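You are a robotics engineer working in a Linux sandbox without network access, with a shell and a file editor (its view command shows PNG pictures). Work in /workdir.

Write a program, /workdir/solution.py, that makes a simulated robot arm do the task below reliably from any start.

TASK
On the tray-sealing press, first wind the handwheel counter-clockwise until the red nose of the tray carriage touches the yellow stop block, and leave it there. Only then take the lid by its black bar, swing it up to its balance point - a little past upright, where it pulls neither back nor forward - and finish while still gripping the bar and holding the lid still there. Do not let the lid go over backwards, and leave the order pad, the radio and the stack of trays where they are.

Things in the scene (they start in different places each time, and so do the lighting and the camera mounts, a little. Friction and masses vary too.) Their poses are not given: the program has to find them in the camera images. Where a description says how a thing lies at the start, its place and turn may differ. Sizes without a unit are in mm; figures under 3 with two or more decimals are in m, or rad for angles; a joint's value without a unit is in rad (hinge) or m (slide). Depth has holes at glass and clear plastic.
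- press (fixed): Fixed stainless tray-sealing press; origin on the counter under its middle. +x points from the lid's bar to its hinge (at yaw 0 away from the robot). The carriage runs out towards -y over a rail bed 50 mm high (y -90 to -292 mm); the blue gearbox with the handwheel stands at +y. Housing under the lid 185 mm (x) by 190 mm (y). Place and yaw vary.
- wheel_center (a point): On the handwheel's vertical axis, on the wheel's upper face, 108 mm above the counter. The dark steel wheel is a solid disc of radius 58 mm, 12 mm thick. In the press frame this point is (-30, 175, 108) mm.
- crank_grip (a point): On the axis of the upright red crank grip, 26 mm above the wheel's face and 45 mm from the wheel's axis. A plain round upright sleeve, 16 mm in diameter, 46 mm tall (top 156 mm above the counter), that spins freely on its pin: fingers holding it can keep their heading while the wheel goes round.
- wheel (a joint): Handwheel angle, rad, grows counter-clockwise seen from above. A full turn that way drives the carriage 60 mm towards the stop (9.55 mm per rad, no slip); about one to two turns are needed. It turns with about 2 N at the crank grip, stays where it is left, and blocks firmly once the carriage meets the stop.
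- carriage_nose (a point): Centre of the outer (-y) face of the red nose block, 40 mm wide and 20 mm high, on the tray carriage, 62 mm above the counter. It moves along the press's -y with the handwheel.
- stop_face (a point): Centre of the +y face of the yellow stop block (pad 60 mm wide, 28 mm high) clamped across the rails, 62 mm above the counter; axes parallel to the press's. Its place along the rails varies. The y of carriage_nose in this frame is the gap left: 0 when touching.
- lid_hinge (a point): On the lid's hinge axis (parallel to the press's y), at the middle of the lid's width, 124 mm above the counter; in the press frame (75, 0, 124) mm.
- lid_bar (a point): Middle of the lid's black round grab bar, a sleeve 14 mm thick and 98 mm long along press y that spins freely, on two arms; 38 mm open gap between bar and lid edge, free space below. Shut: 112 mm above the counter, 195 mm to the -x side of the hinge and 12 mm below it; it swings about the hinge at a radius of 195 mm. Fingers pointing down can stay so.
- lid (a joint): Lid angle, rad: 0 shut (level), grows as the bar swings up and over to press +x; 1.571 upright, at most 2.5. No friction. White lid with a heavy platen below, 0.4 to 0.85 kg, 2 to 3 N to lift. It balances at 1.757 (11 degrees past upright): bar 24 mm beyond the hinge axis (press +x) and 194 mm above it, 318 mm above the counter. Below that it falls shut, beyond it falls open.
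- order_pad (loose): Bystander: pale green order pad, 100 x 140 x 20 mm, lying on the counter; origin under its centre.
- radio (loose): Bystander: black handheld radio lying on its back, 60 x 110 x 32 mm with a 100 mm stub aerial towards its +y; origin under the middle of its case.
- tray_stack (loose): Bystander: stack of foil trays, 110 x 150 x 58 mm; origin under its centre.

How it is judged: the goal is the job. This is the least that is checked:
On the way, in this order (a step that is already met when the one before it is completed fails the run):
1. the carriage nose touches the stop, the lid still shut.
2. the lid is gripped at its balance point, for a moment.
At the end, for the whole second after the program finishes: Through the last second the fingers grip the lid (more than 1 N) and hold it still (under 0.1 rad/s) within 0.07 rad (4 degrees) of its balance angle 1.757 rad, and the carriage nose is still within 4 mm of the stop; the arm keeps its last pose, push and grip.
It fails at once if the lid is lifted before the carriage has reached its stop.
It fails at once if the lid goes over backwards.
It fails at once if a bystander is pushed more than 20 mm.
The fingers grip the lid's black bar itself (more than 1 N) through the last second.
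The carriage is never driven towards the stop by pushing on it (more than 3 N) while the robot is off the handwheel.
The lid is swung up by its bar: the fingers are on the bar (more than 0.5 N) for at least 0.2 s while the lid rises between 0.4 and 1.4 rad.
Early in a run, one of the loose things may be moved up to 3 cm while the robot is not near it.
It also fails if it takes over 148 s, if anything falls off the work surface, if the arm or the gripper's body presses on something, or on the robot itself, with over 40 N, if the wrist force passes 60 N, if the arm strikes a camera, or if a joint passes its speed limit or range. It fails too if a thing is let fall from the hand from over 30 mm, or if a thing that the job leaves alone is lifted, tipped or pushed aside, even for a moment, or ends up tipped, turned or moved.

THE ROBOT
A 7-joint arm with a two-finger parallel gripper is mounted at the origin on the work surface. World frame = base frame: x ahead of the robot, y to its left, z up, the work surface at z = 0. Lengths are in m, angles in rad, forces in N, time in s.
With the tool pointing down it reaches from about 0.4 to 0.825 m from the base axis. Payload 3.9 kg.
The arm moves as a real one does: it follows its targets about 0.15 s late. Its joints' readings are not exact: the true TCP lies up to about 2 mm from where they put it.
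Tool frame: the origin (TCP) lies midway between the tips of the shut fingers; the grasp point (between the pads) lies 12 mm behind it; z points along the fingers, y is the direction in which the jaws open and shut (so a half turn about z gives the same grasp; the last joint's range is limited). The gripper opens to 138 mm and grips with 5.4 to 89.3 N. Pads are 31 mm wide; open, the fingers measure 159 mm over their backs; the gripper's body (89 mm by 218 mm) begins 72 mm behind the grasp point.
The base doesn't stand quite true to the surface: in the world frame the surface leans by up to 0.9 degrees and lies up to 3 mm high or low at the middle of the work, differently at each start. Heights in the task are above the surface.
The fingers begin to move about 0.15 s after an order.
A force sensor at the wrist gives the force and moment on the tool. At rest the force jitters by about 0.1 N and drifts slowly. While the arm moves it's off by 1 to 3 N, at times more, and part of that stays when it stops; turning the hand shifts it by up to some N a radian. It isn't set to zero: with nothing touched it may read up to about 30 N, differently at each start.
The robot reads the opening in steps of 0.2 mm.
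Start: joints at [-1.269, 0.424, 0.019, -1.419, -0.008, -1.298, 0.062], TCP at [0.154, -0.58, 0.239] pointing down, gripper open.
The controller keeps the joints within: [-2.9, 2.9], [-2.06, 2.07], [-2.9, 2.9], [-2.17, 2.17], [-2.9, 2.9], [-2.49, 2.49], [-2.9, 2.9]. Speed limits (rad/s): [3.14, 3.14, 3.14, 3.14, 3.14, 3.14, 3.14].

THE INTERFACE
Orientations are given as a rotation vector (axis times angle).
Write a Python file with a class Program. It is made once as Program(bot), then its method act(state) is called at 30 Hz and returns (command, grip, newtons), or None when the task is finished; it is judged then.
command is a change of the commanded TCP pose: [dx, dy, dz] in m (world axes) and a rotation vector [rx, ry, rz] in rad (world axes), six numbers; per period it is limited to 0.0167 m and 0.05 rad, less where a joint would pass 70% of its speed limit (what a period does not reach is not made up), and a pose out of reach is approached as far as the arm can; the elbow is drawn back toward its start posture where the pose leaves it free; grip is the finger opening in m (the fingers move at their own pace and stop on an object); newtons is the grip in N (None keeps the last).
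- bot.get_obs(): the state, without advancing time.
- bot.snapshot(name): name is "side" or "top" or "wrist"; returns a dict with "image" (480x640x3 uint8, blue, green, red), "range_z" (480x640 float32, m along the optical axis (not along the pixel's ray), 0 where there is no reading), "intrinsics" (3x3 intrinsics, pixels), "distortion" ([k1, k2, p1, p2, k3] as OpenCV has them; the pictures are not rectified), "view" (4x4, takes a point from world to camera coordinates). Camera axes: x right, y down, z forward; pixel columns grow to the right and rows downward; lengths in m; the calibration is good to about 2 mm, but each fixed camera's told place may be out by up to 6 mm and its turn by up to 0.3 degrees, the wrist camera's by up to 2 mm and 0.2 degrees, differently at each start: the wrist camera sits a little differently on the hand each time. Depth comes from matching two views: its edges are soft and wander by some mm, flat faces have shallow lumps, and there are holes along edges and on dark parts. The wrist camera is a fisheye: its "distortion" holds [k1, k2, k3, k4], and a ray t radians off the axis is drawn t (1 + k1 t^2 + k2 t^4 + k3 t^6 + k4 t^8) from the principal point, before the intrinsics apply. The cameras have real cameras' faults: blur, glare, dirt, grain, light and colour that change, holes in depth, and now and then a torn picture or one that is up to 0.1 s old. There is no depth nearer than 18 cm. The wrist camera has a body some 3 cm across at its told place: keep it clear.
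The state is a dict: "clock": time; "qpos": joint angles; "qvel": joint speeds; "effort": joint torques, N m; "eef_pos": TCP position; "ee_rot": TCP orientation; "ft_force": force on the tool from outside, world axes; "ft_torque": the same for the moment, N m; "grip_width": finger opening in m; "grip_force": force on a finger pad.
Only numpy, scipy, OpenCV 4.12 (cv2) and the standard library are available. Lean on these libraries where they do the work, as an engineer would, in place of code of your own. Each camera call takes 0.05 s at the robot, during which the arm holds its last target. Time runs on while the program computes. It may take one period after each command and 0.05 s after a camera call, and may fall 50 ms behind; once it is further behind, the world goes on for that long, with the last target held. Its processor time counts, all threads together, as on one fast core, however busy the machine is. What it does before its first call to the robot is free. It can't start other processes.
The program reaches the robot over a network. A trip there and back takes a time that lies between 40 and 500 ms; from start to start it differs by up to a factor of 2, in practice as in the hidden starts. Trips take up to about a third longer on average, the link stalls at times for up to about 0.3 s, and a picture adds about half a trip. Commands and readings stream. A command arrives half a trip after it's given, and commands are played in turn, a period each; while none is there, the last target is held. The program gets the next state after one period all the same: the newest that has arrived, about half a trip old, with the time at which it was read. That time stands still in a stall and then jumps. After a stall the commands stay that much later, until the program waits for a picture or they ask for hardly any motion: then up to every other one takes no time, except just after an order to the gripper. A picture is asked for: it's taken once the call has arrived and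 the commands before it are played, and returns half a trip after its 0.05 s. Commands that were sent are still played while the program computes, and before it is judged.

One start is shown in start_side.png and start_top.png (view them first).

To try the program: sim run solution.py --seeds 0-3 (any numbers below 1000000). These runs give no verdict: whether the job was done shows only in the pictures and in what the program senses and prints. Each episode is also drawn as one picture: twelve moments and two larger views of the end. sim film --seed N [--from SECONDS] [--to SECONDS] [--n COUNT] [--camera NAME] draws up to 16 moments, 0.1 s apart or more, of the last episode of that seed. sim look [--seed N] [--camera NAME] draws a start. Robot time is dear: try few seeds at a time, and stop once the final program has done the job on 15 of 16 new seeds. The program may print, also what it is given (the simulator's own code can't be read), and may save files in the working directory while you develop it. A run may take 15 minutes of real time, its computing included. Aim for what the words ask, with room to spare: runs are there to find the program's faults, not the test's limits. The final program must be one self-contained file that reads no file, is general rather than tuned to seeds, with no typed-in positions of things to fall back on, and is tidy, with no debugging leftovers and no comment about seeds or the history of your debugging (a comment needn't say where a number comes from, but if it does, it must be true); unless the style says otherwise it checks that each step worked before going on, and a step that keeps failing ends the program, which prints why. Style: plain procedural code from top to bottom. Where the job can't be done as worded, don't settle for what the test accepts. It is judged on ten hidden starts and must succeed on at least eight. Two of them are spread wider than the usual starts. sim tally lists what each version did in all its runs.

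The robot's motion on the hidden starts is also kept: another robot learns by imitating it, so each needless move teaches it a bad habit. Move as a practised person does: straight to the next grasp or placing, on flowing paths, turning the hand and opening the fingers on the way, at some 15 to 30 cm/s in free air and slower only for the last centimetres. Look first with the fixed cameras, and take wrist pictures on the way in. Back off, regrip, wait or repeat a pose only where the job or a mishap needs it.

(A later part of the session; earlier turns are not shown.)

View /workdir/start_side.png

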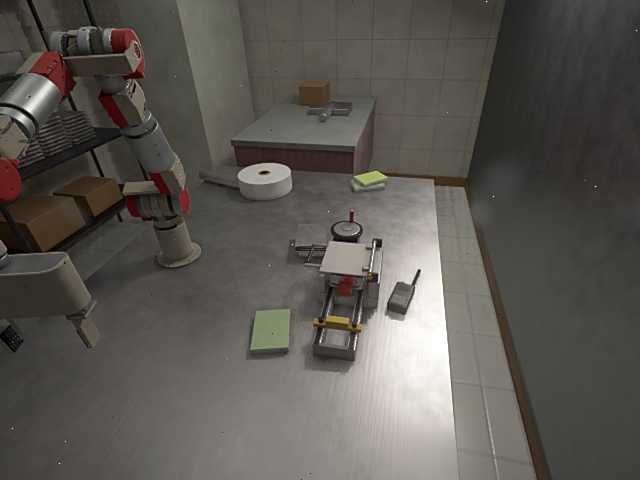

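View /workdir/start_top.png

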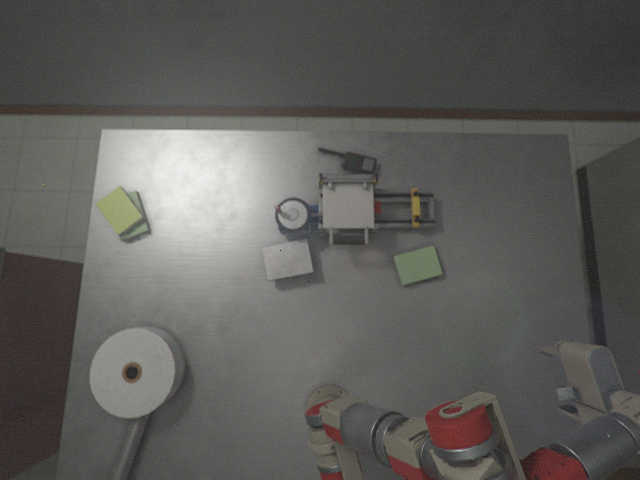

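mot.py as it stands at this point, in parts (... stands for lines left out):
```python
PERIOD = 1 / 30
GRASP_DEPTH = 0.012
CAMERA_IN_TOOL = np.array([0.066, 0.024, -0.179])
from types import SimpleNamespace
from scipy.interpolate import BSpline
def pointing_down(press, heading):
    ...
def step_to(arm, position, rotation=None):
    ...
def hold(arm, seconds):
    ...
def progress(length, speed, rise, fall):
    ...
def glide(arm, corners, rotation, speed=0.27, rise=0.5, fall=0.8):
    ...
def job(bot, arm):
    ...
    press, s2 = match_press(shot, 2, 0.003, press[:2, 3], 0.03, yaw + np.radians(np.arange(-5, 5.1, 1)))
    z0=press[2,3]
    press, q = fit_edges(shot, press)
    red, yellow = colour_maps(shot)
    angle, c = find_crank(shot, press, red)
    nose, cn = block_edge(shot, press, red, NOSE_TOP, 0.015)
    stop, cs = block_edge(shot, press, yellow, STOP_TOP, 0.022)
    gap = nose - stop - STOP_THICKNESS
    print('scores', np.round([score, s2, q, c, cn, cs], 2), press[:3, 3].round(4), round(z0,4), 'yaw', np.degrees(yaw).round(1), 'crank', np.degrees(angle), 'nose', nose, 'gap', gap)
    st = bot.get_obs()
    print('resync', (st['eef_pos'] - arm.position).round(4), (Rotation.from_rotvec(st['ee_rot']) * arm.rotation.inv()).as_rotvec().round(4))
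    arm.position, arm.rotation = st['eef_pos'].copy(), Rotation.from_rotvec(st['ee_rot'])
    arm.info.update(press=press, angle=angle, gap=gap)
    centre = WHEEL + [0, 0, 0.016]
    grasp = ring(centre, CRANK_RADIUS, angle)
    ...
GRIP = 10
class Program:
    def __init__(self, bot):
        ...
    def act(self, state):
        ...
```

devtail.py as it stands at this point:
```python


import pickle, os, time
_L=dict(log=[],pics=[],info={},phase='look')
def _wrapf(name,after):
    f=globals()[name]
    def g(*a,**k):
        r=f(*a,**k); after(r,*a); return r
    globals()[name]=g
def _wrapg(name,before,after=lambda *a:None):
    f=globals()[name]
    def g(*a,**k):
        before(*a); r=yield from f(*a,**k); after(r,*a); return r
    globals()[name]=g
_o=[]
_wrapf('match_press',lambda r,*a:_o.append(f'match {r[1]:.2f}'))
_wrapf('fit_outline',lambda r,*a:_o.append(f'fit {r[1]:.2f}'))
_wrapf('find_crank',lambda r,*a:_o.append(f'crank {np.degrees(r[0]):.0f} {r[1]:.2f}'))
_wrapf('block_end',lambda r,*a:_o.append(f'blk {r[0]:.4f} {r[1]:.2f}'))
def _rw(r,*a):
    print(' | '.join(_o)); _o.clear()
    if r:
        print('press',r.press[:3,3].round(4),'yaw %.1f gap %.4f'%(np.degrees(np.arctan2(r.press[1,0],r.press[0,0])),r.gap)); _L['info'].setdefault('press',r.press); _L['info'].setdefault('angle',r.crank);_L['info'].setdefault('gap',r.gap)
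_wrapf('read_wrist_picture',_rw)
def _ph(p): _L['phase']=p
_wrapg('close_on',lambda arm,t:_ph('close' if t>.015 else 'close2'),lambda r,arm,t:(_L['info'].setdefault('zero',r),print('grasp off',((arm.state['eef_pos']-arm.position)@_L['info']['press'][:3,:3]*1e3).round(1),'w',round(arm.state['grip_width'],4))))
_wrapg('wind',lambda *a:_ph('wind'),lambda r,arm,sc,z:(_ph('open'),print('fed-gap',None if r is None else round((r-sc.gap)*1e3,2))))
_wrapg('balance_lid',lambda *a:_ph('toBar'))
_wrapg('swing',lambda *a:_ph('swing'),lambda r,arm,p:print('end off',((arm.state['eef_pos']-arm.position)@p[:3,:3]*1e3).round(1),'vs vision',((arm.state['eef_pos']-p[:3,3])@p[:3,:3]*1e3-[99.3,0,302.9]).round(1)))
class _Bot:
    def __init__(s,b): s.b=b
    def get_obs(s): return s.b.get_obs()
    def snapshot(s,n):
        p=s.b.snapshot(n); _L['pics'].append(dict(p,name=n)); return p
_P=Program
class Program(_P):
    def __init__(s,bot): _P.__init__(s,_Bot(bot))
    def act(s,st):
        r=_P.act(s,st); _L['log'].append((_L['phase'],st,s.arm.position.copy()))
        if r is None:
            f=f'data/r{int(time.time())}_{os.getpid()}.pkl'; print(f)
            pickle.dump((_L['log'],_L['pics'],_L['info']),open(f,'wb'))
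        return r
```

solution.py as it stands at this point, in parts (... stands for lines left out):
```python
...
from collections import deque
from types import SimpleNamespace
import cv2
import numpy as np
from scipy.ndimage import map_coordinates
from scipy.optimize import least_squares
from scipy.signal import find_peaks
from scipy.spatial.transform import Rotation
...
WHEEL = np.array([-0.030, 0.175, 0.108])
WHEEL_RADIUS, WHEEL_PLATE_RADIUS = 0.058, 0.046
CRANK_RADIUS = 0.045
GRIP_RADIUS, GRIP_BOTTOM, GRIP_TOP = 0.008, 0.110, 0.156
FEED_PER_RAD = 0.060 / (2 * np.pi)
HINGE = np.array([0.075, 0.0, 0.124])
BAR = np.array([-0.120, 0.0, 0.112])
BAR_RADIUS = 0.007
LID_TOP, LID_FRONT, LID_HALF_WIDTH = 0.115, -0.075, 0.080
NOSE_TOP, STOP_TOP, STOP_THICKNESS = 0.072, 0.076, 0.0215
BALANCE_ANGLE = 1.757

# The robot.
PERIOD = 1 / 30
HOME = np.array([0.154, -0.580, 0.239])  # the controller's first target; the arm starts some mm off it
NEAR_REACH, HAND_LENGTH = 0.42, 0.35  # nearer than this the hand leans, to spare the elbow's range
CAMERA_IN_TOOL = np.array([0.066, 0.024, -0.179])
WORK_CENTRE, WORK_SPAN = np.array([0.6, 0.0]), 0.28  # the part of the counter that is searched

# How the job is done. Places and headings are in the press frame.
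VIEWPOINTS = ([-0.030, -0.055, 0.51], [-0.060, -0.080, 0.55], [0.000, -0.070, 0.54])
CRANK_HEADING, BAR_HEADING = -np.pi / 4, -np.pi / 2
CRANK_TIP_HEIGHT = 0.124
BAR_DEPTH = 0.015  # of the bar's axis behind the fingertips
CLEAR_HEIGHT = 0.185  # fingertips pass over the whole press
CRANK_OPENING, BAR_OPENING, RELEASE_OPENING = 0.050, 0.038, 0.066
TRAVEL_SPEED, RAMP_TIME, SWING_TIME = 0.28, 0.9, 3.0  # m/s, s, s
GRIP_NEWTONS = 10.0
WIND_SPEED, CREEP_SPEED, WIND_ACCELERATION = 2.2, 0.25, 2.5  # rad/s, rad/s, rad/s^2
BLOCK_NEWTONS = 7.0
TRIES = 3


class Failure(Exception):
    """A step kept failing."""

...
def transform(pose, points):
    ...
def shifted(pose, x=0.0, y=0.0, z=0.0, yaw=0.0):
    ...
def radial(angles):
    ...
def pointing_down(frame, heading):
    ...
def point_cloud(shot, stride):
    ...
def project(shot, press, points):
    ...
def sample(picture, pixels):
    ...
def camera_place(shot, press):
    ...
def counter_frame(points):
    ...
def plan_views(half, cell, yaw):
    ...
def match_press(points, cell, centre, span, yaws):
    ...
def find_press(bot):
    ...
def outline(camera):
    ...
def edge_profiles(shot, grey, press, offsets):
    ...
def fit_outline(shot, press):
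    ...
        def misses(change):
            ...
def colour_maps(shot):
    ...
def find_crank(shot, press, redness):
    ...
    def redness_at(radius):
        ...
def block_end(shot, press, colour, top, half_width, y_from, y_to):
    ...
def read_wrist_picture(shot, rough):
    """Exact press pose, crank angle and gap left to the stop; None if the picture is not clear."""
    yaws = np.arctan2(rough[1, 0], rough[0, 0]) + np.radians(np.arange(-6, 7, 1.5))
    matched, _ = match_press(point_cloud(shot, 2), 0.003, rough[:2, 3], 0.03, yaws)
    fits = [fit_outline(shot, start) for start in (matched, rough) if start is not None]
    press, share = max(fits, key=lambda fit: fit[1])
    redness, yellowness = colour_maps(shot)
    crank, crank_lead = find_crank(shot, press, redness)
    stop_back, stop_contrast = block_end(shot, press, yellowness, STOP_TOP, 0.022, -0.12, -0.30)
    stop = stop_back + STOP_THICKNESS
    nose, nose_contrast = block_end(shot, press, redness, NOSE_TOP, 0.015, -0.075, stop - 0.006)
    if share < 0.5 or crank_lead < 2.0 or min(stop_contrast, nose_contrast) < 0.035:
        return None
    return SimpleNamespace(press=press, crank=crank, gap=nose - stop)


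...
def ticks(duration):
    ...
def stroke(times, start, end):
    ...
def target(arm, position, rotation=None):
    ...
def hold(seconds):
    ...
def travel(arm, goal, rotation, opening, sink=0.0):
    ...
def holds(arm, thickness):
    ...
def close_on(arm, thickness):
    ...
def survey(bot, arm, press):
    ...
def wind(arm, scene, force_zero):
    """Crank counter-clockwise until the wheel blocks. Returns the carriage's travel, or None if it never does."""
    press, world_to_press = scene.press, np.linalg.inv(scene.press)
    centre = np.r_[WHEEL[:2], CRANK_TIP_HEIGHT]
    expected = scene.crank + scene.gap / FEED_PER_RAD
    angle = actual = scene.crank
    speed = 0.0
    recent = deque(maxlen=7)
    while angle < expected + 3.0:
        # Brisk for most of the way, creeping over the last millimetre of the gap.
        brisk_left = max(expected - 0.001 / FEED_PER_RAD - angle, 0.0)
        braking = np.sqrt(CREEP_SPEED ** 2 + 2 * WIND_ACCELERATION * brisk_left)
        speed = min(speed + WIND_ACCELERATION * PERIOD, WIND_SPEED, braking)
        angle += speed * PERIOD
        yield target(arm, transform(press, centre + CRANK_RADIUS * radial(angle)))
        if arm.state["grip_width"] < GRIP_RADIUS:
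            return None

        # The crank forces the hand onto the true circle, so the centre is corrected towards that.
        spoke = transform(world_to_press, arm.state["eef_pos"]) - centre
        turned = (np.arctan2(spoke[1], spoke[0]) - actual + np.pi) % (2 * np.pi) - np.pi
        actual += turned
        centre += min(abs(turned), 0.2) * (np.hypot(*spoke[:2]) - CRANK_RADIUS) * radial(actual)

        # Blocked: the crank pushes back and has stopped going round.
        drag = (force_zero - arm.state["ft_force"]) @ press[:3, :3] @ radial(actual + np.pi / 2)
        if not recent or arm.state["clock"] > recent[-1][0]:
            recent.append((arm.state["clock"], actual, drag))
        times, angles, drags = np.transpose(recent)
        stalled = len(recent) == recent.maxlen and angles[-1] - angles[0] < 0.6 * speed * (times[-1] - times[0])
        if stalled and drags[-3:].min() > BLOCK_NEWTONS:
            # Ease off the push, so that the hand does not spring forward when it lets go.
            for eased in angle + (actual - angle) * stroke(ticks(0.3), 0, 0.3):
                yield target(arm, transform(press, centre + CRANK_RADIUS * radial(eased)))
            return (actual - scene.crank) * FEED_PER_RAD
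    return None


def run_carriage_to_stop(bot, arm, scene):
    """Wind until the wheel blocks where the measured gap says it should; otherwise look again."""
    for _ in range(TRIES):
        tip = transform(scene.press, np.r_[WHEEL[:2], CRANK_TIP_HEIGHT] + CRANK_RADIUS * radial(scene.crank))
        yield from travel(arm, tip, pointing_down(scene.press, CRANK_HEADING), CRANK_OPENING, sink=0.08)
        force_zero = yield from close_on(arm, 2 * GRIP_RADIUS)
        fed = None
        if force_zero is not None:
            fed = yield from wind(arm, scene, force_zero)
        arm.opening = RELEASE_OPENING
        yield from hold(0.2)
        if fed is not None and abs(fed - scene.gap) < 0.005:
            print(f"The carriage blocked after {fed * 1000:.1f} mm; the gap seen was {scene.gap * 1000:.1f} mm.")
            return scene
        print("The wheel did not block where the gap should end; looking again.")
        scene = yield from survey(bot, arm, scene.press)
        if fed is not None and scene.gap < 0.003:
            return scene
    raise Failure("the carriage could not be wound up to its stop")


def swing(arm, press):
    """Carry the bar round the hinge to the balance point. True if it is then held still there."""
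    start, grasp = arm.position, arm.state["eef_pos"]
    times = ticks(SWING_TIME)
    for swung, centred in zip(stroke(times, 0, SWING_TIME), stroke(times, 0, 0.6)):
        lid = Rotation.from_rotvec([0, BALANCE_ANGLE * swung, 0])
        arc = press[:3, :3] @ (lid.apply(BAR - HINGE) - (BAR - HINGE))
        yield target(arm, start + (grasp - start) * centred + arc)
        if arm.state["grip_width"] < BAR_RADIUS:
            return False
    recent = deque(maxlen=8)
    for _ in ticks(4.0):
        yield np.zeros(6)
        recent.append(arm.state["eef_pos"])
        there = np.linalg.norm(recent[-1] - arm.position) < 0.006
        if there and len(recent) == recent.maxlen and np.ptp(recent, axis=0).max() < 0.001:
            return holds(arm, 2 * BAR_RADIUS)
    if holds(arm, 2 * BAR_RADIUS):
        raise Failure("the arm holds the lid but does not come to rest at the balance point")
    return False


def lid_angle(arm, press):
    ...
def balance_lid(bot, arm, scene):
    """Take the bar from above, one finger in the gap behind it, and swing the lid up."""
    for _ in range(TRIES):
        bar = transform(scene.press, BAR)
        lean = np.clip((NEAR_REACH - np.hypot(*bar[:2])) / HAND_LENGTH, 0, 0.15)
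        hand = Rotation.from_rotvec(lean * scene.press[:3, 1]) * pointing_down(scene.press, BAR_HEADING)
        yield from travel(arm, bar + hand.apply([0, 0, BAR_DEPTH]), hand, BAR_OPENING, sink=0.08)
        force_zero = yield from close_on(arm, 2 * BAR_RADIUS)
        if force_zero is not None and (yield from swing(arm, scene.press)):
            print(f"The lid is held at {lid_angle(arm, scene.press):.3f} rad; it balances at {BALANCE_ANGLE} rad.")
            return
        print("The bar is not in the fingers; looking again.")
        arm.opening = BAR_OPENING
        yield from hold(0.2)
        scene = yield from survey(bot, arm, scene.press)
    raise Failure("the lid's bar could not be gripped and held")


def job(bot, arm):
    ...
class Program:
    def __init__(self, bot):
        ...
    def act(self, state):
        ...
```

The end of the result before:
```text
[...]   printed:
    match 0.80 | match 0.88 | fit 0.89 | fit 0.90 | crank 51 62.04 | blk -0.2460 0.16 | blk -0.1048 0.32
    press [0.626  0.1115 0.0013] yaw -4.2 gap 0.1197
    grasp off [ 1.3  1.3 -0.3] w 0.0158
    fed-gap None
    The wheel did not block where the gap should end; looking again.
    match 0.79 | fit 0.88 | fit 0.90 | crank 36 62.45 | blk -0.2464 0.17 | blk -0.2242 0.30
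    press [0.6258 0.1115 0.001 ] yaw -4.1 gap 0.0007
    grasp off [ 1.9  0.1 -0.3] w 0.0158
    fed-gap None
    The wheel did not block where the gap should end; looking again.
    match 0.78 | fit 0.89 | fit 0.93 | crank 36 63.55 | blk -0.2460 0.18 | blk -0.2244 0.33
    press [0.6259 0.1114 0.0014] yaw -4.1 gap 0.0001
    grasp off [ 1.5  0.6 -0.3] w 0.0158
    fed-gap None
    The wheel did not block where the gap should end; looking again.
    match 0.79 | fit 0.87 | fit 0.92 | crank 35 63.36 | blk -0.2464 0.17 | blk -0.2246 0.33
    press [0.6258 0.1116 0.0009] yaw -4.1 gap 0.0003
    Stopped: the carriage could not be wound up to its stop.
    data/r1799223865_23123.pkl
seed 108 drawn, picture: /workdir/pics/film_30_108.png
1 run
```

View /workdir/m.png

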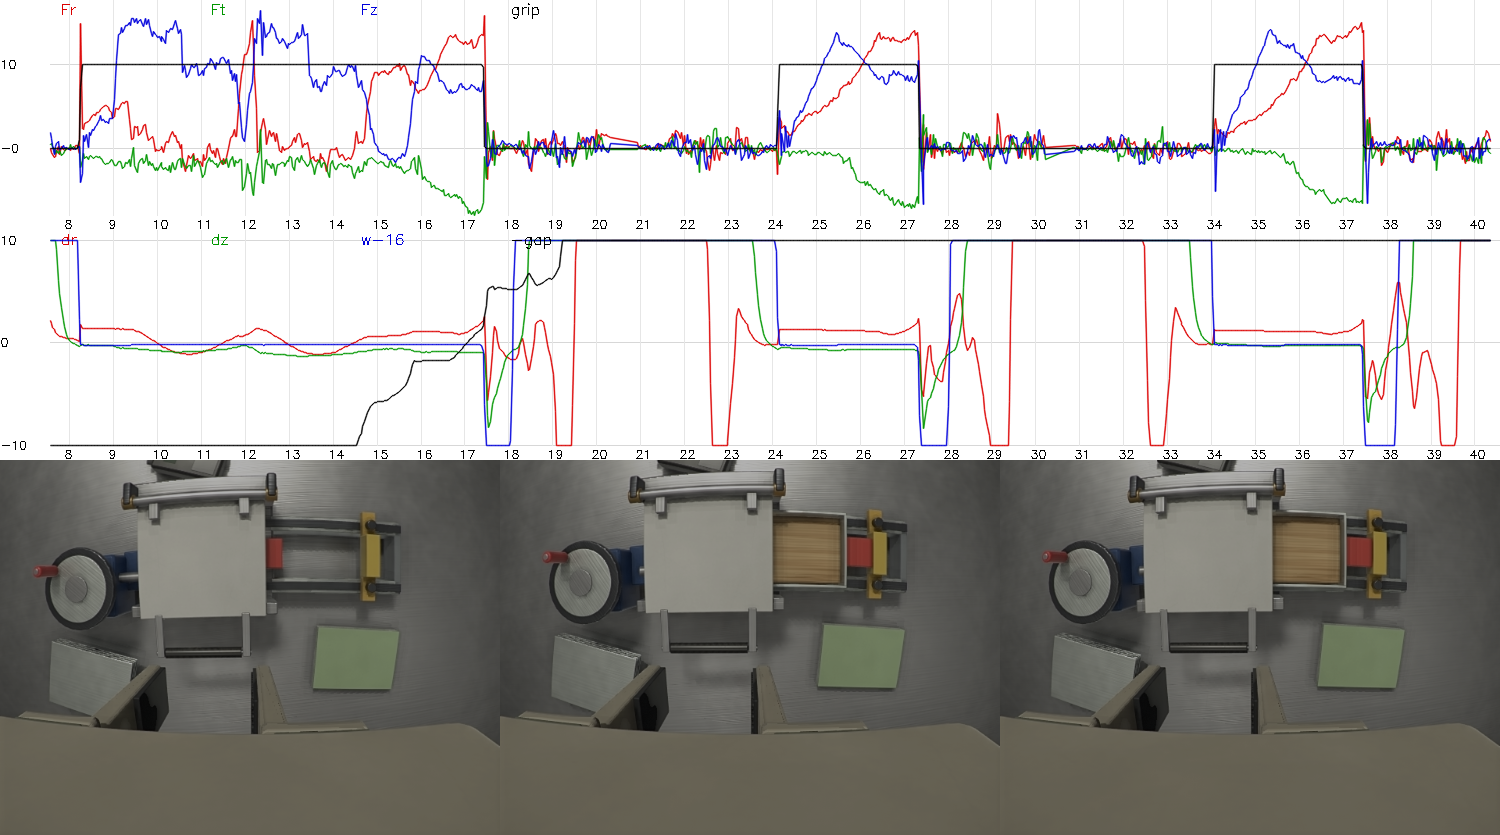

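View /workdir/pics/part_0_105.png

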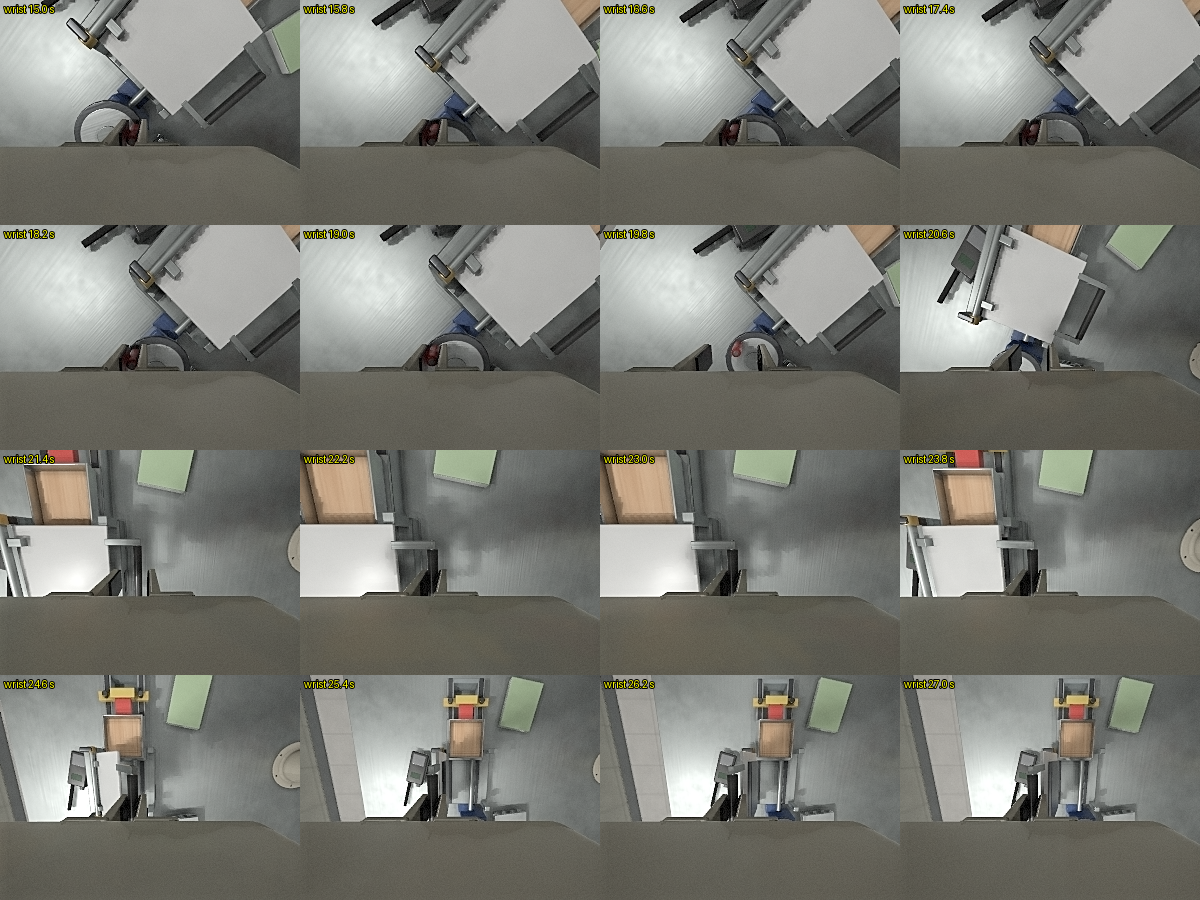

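```bash
cd /workdir; cp solution.py v8.py; python3 - <<'E'
s=open('solution.py').read()
def rep(a,b):
    global s
    assert s.count(a)==1,a
    s=s.replace(a,b)
rep("-0.580, 0.239])","-0.580, 0.2385])")
rep("CRANK_HEADING, BAR_HEADING = -np.pi / 4, -np.pi / 2","CRANK_HEADINGS, BAR_HEADING = np.radians(np.arange(-100, 11)), -np.pi / 2")
rep("GRIP_NEWTONS = 10.0","GRIP_NEWTONS = 15.0\nCOMPLIANCE = 0.00008  # m/N that the hand gives way by, where crank or lid guides it")
rep("BLOCK_NEWTONS = 7.0","BLOCK_NEWTONS = 6.5")
rep("gap=nose - stop)","gap=nose - stop, crank_at_stop=crank + (nose - stop) / FEED_PER_RAD)")
rep("    return SimpleNamespace(press=press, crank=crank, gap=nose - stop, crank_at_stop=crank + (nose - stop) / FEED_PER_RAD)",
"    gap = nose - stop\n    return SimpleNamespace(press=press, crank=crank, gap=gap, crank_at_stop=crank + gap / FEED_PER_RAD)")
a=s.index("    expected = scene.crank +"); b=s.index("def run_carriage_to_stop")
s=s[:a]+'''    creep_from = scene.crank + 0.98 * (scene.crank_at_stop - scene.crank)
    angle = actual = scene.crank
    speed, give = 0.0, np.zeros(3)
    recent = deque(maxlen=7)
    while angle < scene.crank_at_stop + 3.0:
        # Brisk for most of the way, creeping over the last millimetres of the gap.
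        braking = np.sqrt(CREEP_SPEED ** 2 + 2 * WIND_ACCELERATION * max(creep_from - angle, 0.0))
        speed = min(speed + WIND_ACCELERATION * PERIOD, WIND_SPEED, braking)
        angle += speed * PERIOD
        yield target(arm, transform(press, centre + give + CRANK_RADIUS * radial(angle)))
        if arm.state["grip_width"] < GRIP_RADIUS:
            return None

        # The crank forces the hand onto the true circle, so the centre is corrected towards that.
        spoke = transform(world_to_press, arm.state["eef_pos"]) - centre
        actual += (np.arctan2(spoke[1], spoke[0]) - actual + np.pi) % (2 * np.pi) - np.pi
        centre += 0.07 * (np.hypot(*spoke[:2]) - CRANK_RADIUS) * radial(actual)

        # Give way to the force, except along the circle.
        force = (arm.state["ft_force"] - force_zero) @ press[:3, :3]
        ahead = radial(actual + np.pi / 2)
        drag = -force @ ahead
        give += 0.15 * (COMPLIANCE * (force + drag * ahead) - give)

        # Blocked: the crank pushes back and has stopped going round.
        if not recent or arm.state["clock"] > recent[-1][0]:
            recent.append((arm.state["clock"], actual, drag))
        times, angles, drags = np.transpose(recent)
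        stalled = len(recent) == recent.maxlen and angles[-1] - angles[0] < 0.6 * speed * (times[-1] - times[0])
        if stalled and drags[-3:].min() > BLOCK_NEWTONS:
            # Ease off the push before letting go.
            for eased in angle + (actual - angle) * stroke(ticks(0.3), 0, 0.3):
                yield target(arm, transform(press, centre + give + CRANK_RADIUS * radial(eased)))
            return (actual - scene.crank) * FEED_PER_RAD
    return None


'''+s[b:]
rep('''        yield from travel(arm, tip, pointing_down(scene.press, CRANK_HEADING), CRANK_OPENING, sink=0.08)
''','''        # At the stop a jaw must push the grip squarely: along the pads it would slide out.
        heading = CRANK_HEADINGS[np.abs(np.cos(CRANK_HEADINGS - scene.crank_at_stop)).argmax()]
        yield from travel(arm, tip, pointing_down(scene.press, heading), CRANK_OPENING, sink=0.08)
''')
rep("abs(fed - scene.gap) < 0.005","abs(fed - scene.gap) < 0.006")
rep('''        if fed is not None and scene.gap < 0.003:
''','''        if scene.gap < 0.0015:
            print("The picture shows the nose against the stop.")
''')
rep('''def swing(arm, press):''','''def swing(arm, press, force_zero):''')
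rep('''    times = ticks(SWING_TIME)
''','''    times = ticks(SWING_TIME)
    give = np.zeros(3)
''')
rep('''        yield target(arm, start + (grasp - start) * centred + arc)
''','''        give += 0.15 * (COMPLIANCE * (arm.state["ft_force"] - force_zero) - give)
        yield target(arm, start + (grasp - start) * centred + arc + give)
''')
rep("swing(arm, scene.press))","swing(arm, scene.press, force_zero))")
open('solution.py','w').write(s)
E
sed -i 's/lambda r,arm,p:print/lambda r,arm,p,z:print/' devtail.py; cat solution.py devtail.py > exp.py; sim run exp.py --seeds 100,105,108; python3 plot.py $(ls data/r*.pkl | tail -3)
```

View /workdir/m.png

```text
seed 100: ran (25.51 s, 0.19 s of it while the program computed)
  peaks (forces smoothed over 0.04 s; joint_speed as a share of its limit): {'wrist_N': 23.22, 'joint_speed': 0.39}
  printed:
    match 0.87 | match 0.88 | fit 0.88 | fit 0.93 | crank 80 57.41 | blk -0.2190 0.17 | blk -0.1102 0.32
    press [ 0.5484  0.0991 -0.0019] yaw -13.0 gap 0.0873
    grasp off [0.  0.2 0.3] w 0.0157
    fed-gap -0.23
    The carriage blocked after 87.1 mm; the gap seen was 87.3 mm.
    grasp off [-1.1 -0.   0.1] w 0.0137
    end off [-0.4 -0.5  1. ] vs vision [-1.5 -0.5  0.5]
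    The lid is held at 1.749 rad; it balances at 1.757 rad.
    data/r1799223933_23428.pkl
seed 105: ran (29.3 s, 0.31 s of it while the program computed)
  peaks (forces smoothed over 0.04 s; joint_speed as a share of its limit): {'wrist_N': 22.02, 'joint_speed': 0.26}
  printed:
    match 0.46 | match 0.74 | match 0.87 | fit 0.90 | fit 0.91 | crank 70 64.42 | blk -0.2402 0.20 | blk -0.1090 0.31
    press [0.5538 0.0387 0.0014] yaw 0.6 gap 0.1097
    grasp off [-0.9  2.7 -0.8] w 0.0157
    fed-gap -1.65
    The carriage blocked after 108.0 mm; the gap seen was 109.7 mm.
    grasp off [-1.7  0.7 -0.2] w 0.0137
    end off [ 0.5 -1.1  0.9] vs vision [-1.1 -0.4  0.1]
    The lid is held at 1.751 rad; it balances at 1.757 rad.
    data/r1799223935_23432.pkl
seed 108: ran (26.18 s, 0.17 s of it while the program computed)
  peaks (forces smoothed over 0.04 s; joint_speed as a share of its limit): {'wrist_N': 18.22, 'joint_speed': 0.38}
  printed:
    match 0.80 | match 0.88 | fit 0.87 | fit 0.91 | crank 51 62.82 | blk -0.2458 0.16 | blk -0.1048 0.32
    press [0.6259 0.1114 0.0015] yaw -4.2 gap 0.1195
    grasp off [ 0.2 -1.4  0.2] w 0.0157
    fed-gap -1.68
    The carriage blocked after 117.8 mm; the gap seen was 119.5 mm.
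    grasp off [0.  0.2 0.2] w 0.015
    end off [ 0.  -0.7  1.1] vs vision [ 0.1 -0.5  0.6]
    The lid is held at 1.757 rad; it balances at 1.757 rad.
    data/r1799223933_23430.pkl
seed 100 drawn, picture: /workdir/pics/film_33_100.png
seed 105 drawn, picture: /workdir/pics/film_33_105.png
seed 108 drawn, picture: /workdir/pics/film_33_108.png
3 run
['data/r1799223933_23428.pkl', 'data/r1799223933_23430.pkl', 'data/r1799223935_23432.pkl']
```

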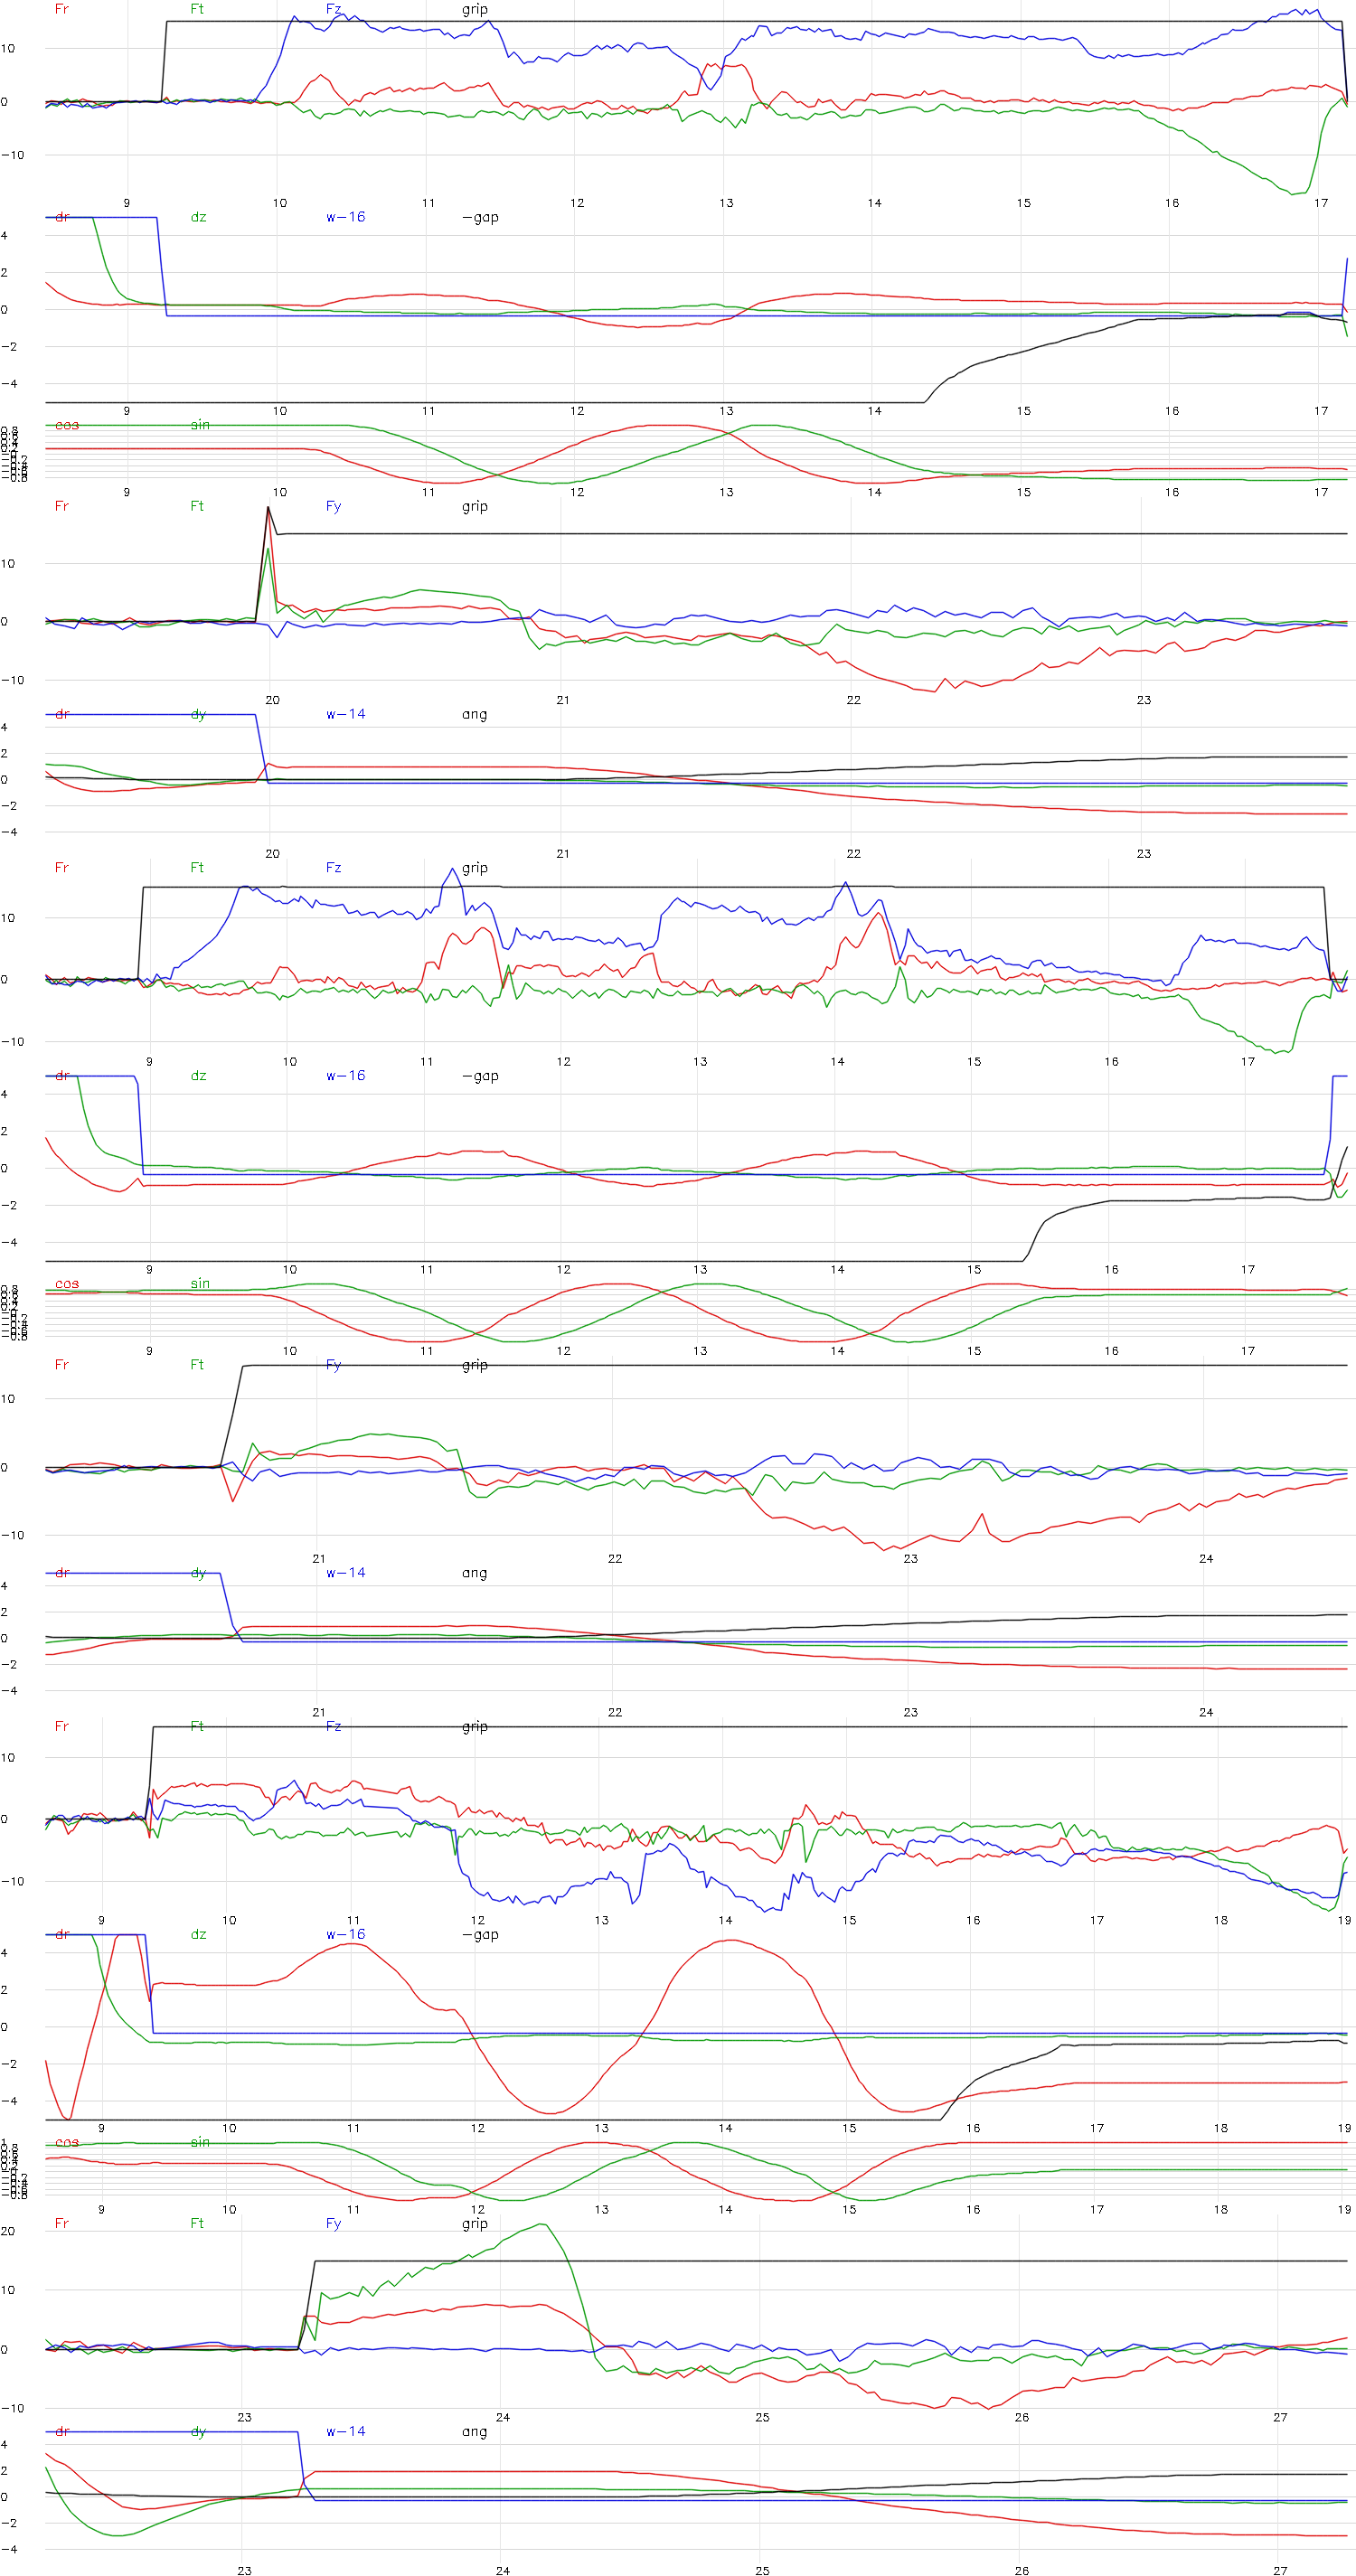

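```bash
cd /workdir; sim run solution.py --seeds 200-207 | grep -v drawn
```

```text
seed 200: ran (24.76 s, 0.19 s of it while the program computed)
  peaks (forces smoothed over 0.04 s; joint_speed as a share of its limit): {'wrist_N': 19.8, 'joint_speed': 0.38}
  printed:
    The carriage blocked after 101.2 mm; the gap seen was 101.7 mm.
    The lid is held at 1.749 rad; it balances at 1.757 rad.
seed 201: ran (25.78 s, 0.2 s of it while the program computed)
  peaks (forces smoothed over 0.04 s; joint_speed as a share of its limit): {'wrist_N': 28.71, 'joint_speed': 0.45}
  printed:
    The carriage blocked after 87.1 mm; the gap seen was 87.5 mm.
    The lid is held at 1.753 rad; it balances at 1.757 rad.
seed 202: ran (23.95 s, 0.22 s of it while the program computed)
  peaks (forces smoothed over 0.04 s; joint_speed as a share of its limit): {'wrist_N': 19.04, 'joint_speed': 0.52}
  printed:
    The carriage blocked after 104.1 mm; the gap seen was 104.7 mm.
    The lid is held at 1.746 rad; it balances at 1.757 rad.
seed 203: ran (24.53 s, 0.2 s of it while the program computed)
  peaks (forces smoothed over 0.04 s; joint_speed as a share of its limit): {'wrist_N': 25.89, 'joint_speed': 0.4}
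  printed:
    The carriage blocked after 73.3 mm; the gap seen was 74.5 mm.
    The lid is held at 1.751 rad; it balances at 1.757 rad.
seed 204: ran (26.43 s, 0.19 s of it while the program computed)
  peaks (forces smoothed over 0.04 s; joint_speed as a share of its limit): {'wrist_N': 21.0, 'joint_speed': 0.42}
  printed:
    The carriage blocked after 101.5 mm; the gap seen was 102.3 mm.
    The lid is held at 1.749 rad; it balances at 1.757 rad.
seed 205: ran (26.22 s, 0.15 s of it while the program computed)
  peaks (forces smoothed over 0.04 s; joint_speed as a share of its limit): {'wrist_N': 19.86, 'joint_speed': 0.26}
  printed:
    The carriage blocked after 116.0 mm; the gap seen was 118.7 mm.
    The lid is held at 1.754 rad; it balances at 1.757 rad.
seed 206: ran (26.16 s, 0.16 s of it while the program computed)
  peaks (forces smoothed over 0.04 s; joint_speed as a share of its limit): {'wrist_N': 18.04, 'joint_speed': 0.25}
  printed:
    The carriage blocked after 112.7 mm; the gap seen was 114.9 mm.
    The lid is held at 1.747 rad; it balances at 1.757 rad.
seed 207: ran (23.21 s, 0.1 s of it while the program computed)
  peaks (forces smoothed over 0.04 s; joint_speed as a share of its limit): {'wrist_N': 20.7, 'joint_speed': 0.49}
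  printed:
    The carriage blocked after 93.5 mm; the gap seen was 93.9 mm.
    The lid is held at 1.735 rad; it balances at 1.757 rad.
8 run
```

```bash
cd /workdir; sim run solution.py --seeds 208-215 | grep -v drawn; sim tally | tail -3; python3 -c "
import cv2,numpy as np,glob
a=[cv2.imread(sorted(glob.glob(f'pics/film_*_{s}.png'))[-1]) for s in range(200,216)]
w=[np.hstack([x[675:975,200:470],cv2.resize(x[450:630,1000:1135],(225,300),interpolation=cv2.INTER_CUBIC)]) for x in a]
cv2.imwrite('m.png',np.vstack([np.hstack(w[i:i+4]) for i in range(0,16,4)]))"; grep -n -i -E "seed|debug|DBG|open\(" solution.py; awk 'length>120' solution.py
```

View /workdir/m.png

```text
seed 208: ran (24.67 s, 0.17 s of it while the program computed)
  peaks (forces smoothed over 0.04 s; joint_speed as a share of its limit): {'wrist_N': 14.72, 'joint_speed': 0.24}
  printed:
    The carriage blocked after 85.4 mm; the gap seen was 85.9 mm.
    The lid is held at 1.744 rad; it balances at 1.757 rad.
seed 209: ran (26.38 s, 0.17 s of it while the program computed)
  peaks (forces smoothed over 0.04 s; joint_speed as a share of its limit): {'wrist_N': 16.05, 'joint_speed': 0.27}
  printed:
    The carriage blocked after 91.1 mm; the gap seen was 90.3 mm.
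    The lid is held at 1.744 rad; it balances at 1.757 rad.
seed 210: ran (25.2 s, 0.19 s of it while the program computed)
  peaks (forces smoothed over 0.04 s; joint_speed as a share of its limit): {'wrist_N': 24.66, 'joint_speed': 0.41}
  printed:
    The carriage blocked after 86.3 mm; the gap seen was 85.9 mm.
    The lid is held at 1.751 rad; it balances at 1.757 rad.
seed 211: ran (22.92 s, 0.18 s of it while the program computed)
  peaks (forces smoothed over 0.04 s; joint_speed as a share of its limit): {'wrist_N': 17.94, 'joint_speed': 0.42}
  printed:
    The carriage blocked after 78.3 mm; the gap seen was 79.5 mm.
    The lid is held at 1.748 rad; it balances at 1.757 rad.
seed 212: ran (25.87 s, 0.11 s of it while the program computed)
  peaks (forces smoothed over 0.04 s; joint_speed as a share of its limit): {'wrist_N': 17.5, 'joint_speed': 0.24}
  printed:
    The carriage blocked after 118.5 mm; the gap seen was 120.5 mm.
    The lid is held at 1.747 rad; it balances at 1.757 rad.
seed 213: ran (24.12 s, 0.07 s of it while the program computed)
  peaks (forces smoothed over 0.04 s; joint_speed as a share of its limit): {'wrist_N': 21.14, 'joint_speed': 0.27}
  printed:
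    The carriage blocked after 83.2 mm; the gap seen was 83.1 mm.
    The lid is held at 1.744 rad; it balances at 1.757 rad.
seed 214: ran (23.71 s, 0.17 s of it while the program computed)
  peaks (forces smoothed over 0.04 s; joint_speed as a share of its limit): {'wrist_N': 20.58, 'joint_speed': 0.25}
  printed:
    The carriage blocked after 80.2 mm; the gap seen was 79.7 mm.
    The lid is held at 1.747 rad; it balances at 1.757 rad.
seed 215: ran (24.92 s, 0.17 s of it while the program computed)
  peaks (forces smoothed over 0.04 s; joint_speed as a share of its limit): {'wrist_N': 21.09, 'joint_speed': 0.23}
  printed:
    The carriage blocked after 109.5 mm; the gap seen was 110.5 mm.
    The lid is held at 1.756 rad; it balances at 1.757 rad.
8 run
version 9, exp.py: 1 runs, on seeds 108; peak wrist force 18 N, highest fall 0 mm, largest shift of a thing to be left alone 0 mm
version 10, exp.py: 3 runs, on seeds 100,105,108; peak wrist force 23 N, highest fall 0 mm, largest shift of a thing to be left alone 0 mm
version 11, solution.py as it stands: 16 runs, on seeds 200-215; peak wrist force 29 N, highest fall 0 mm, largest shift of a thing to be left alone 0 mm
```

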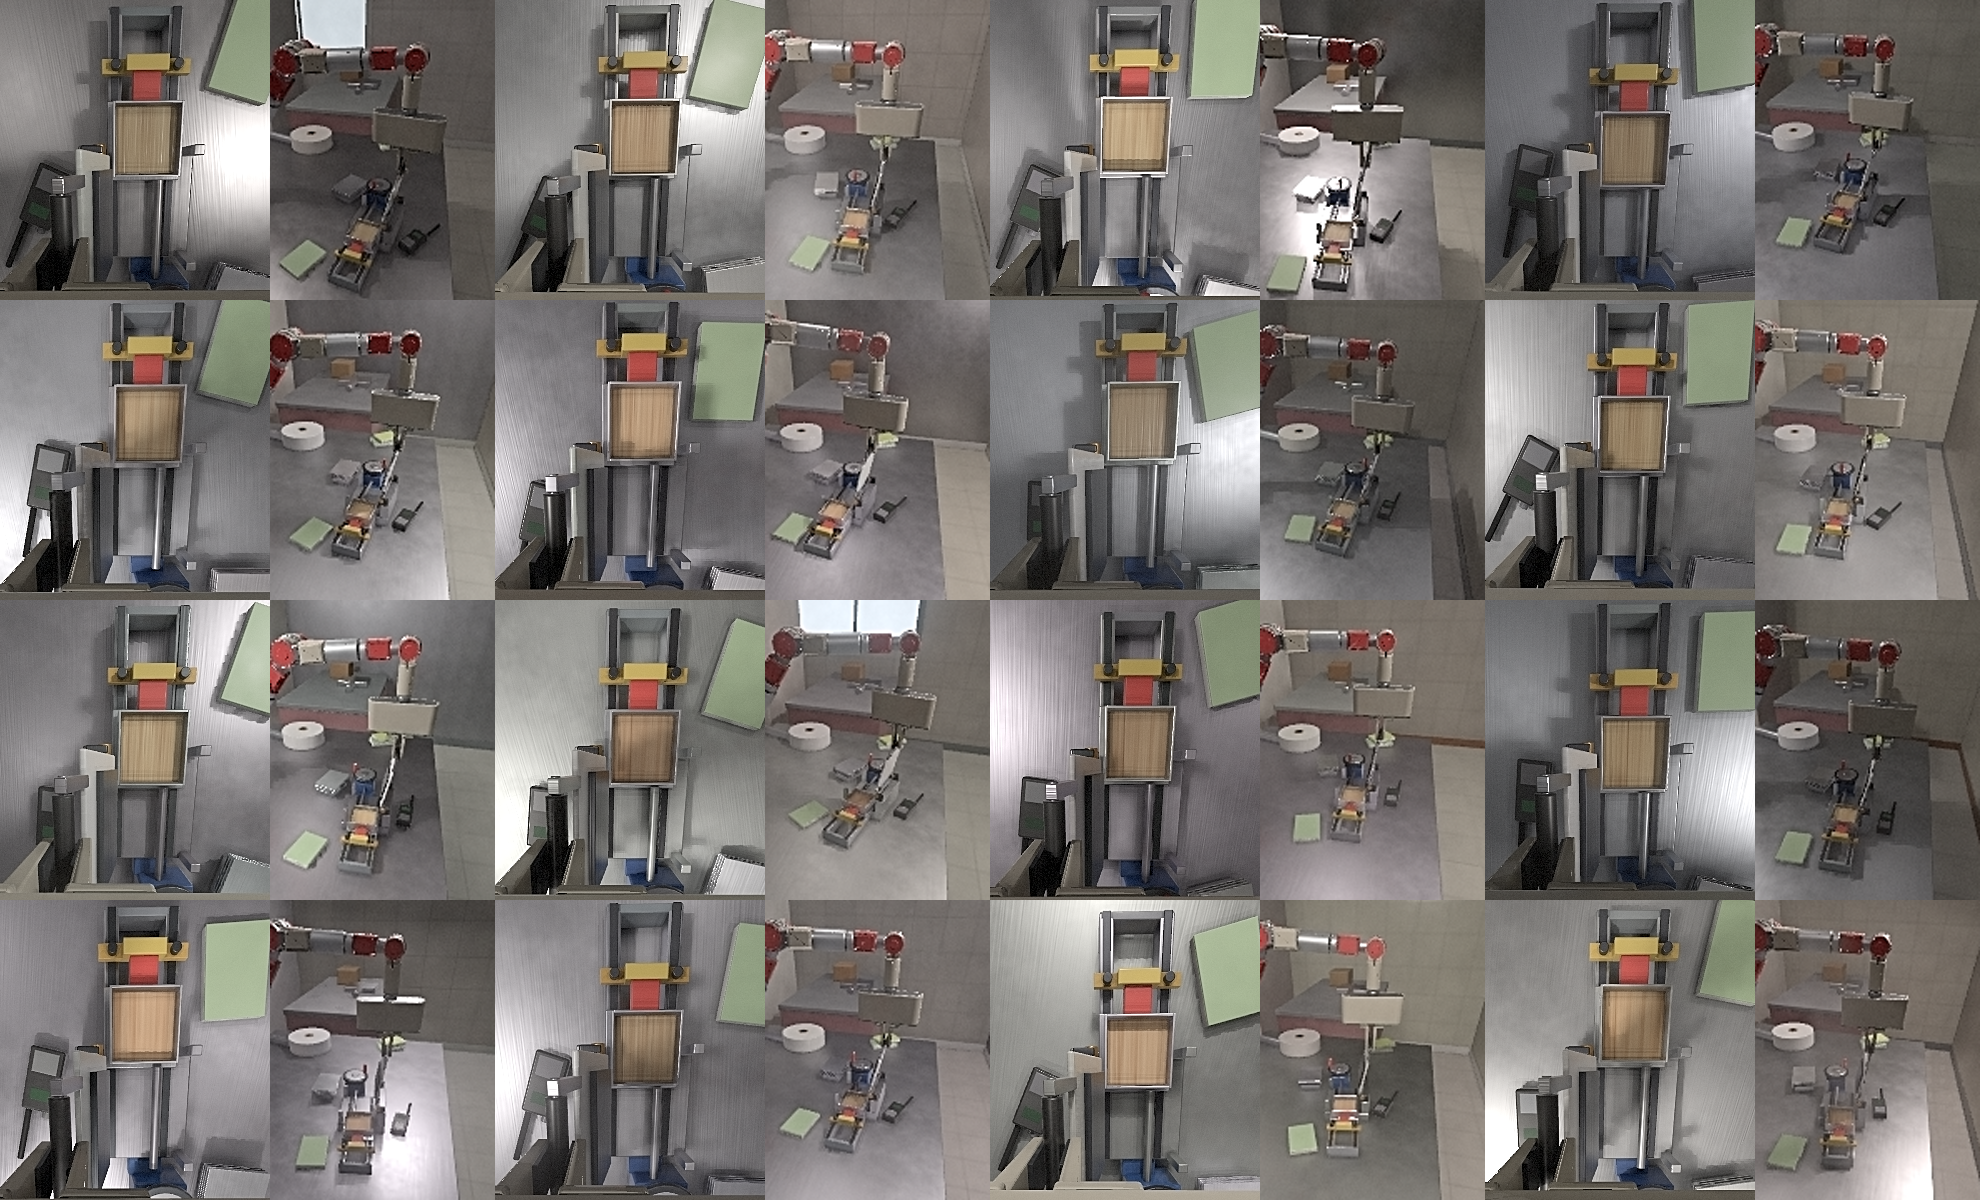

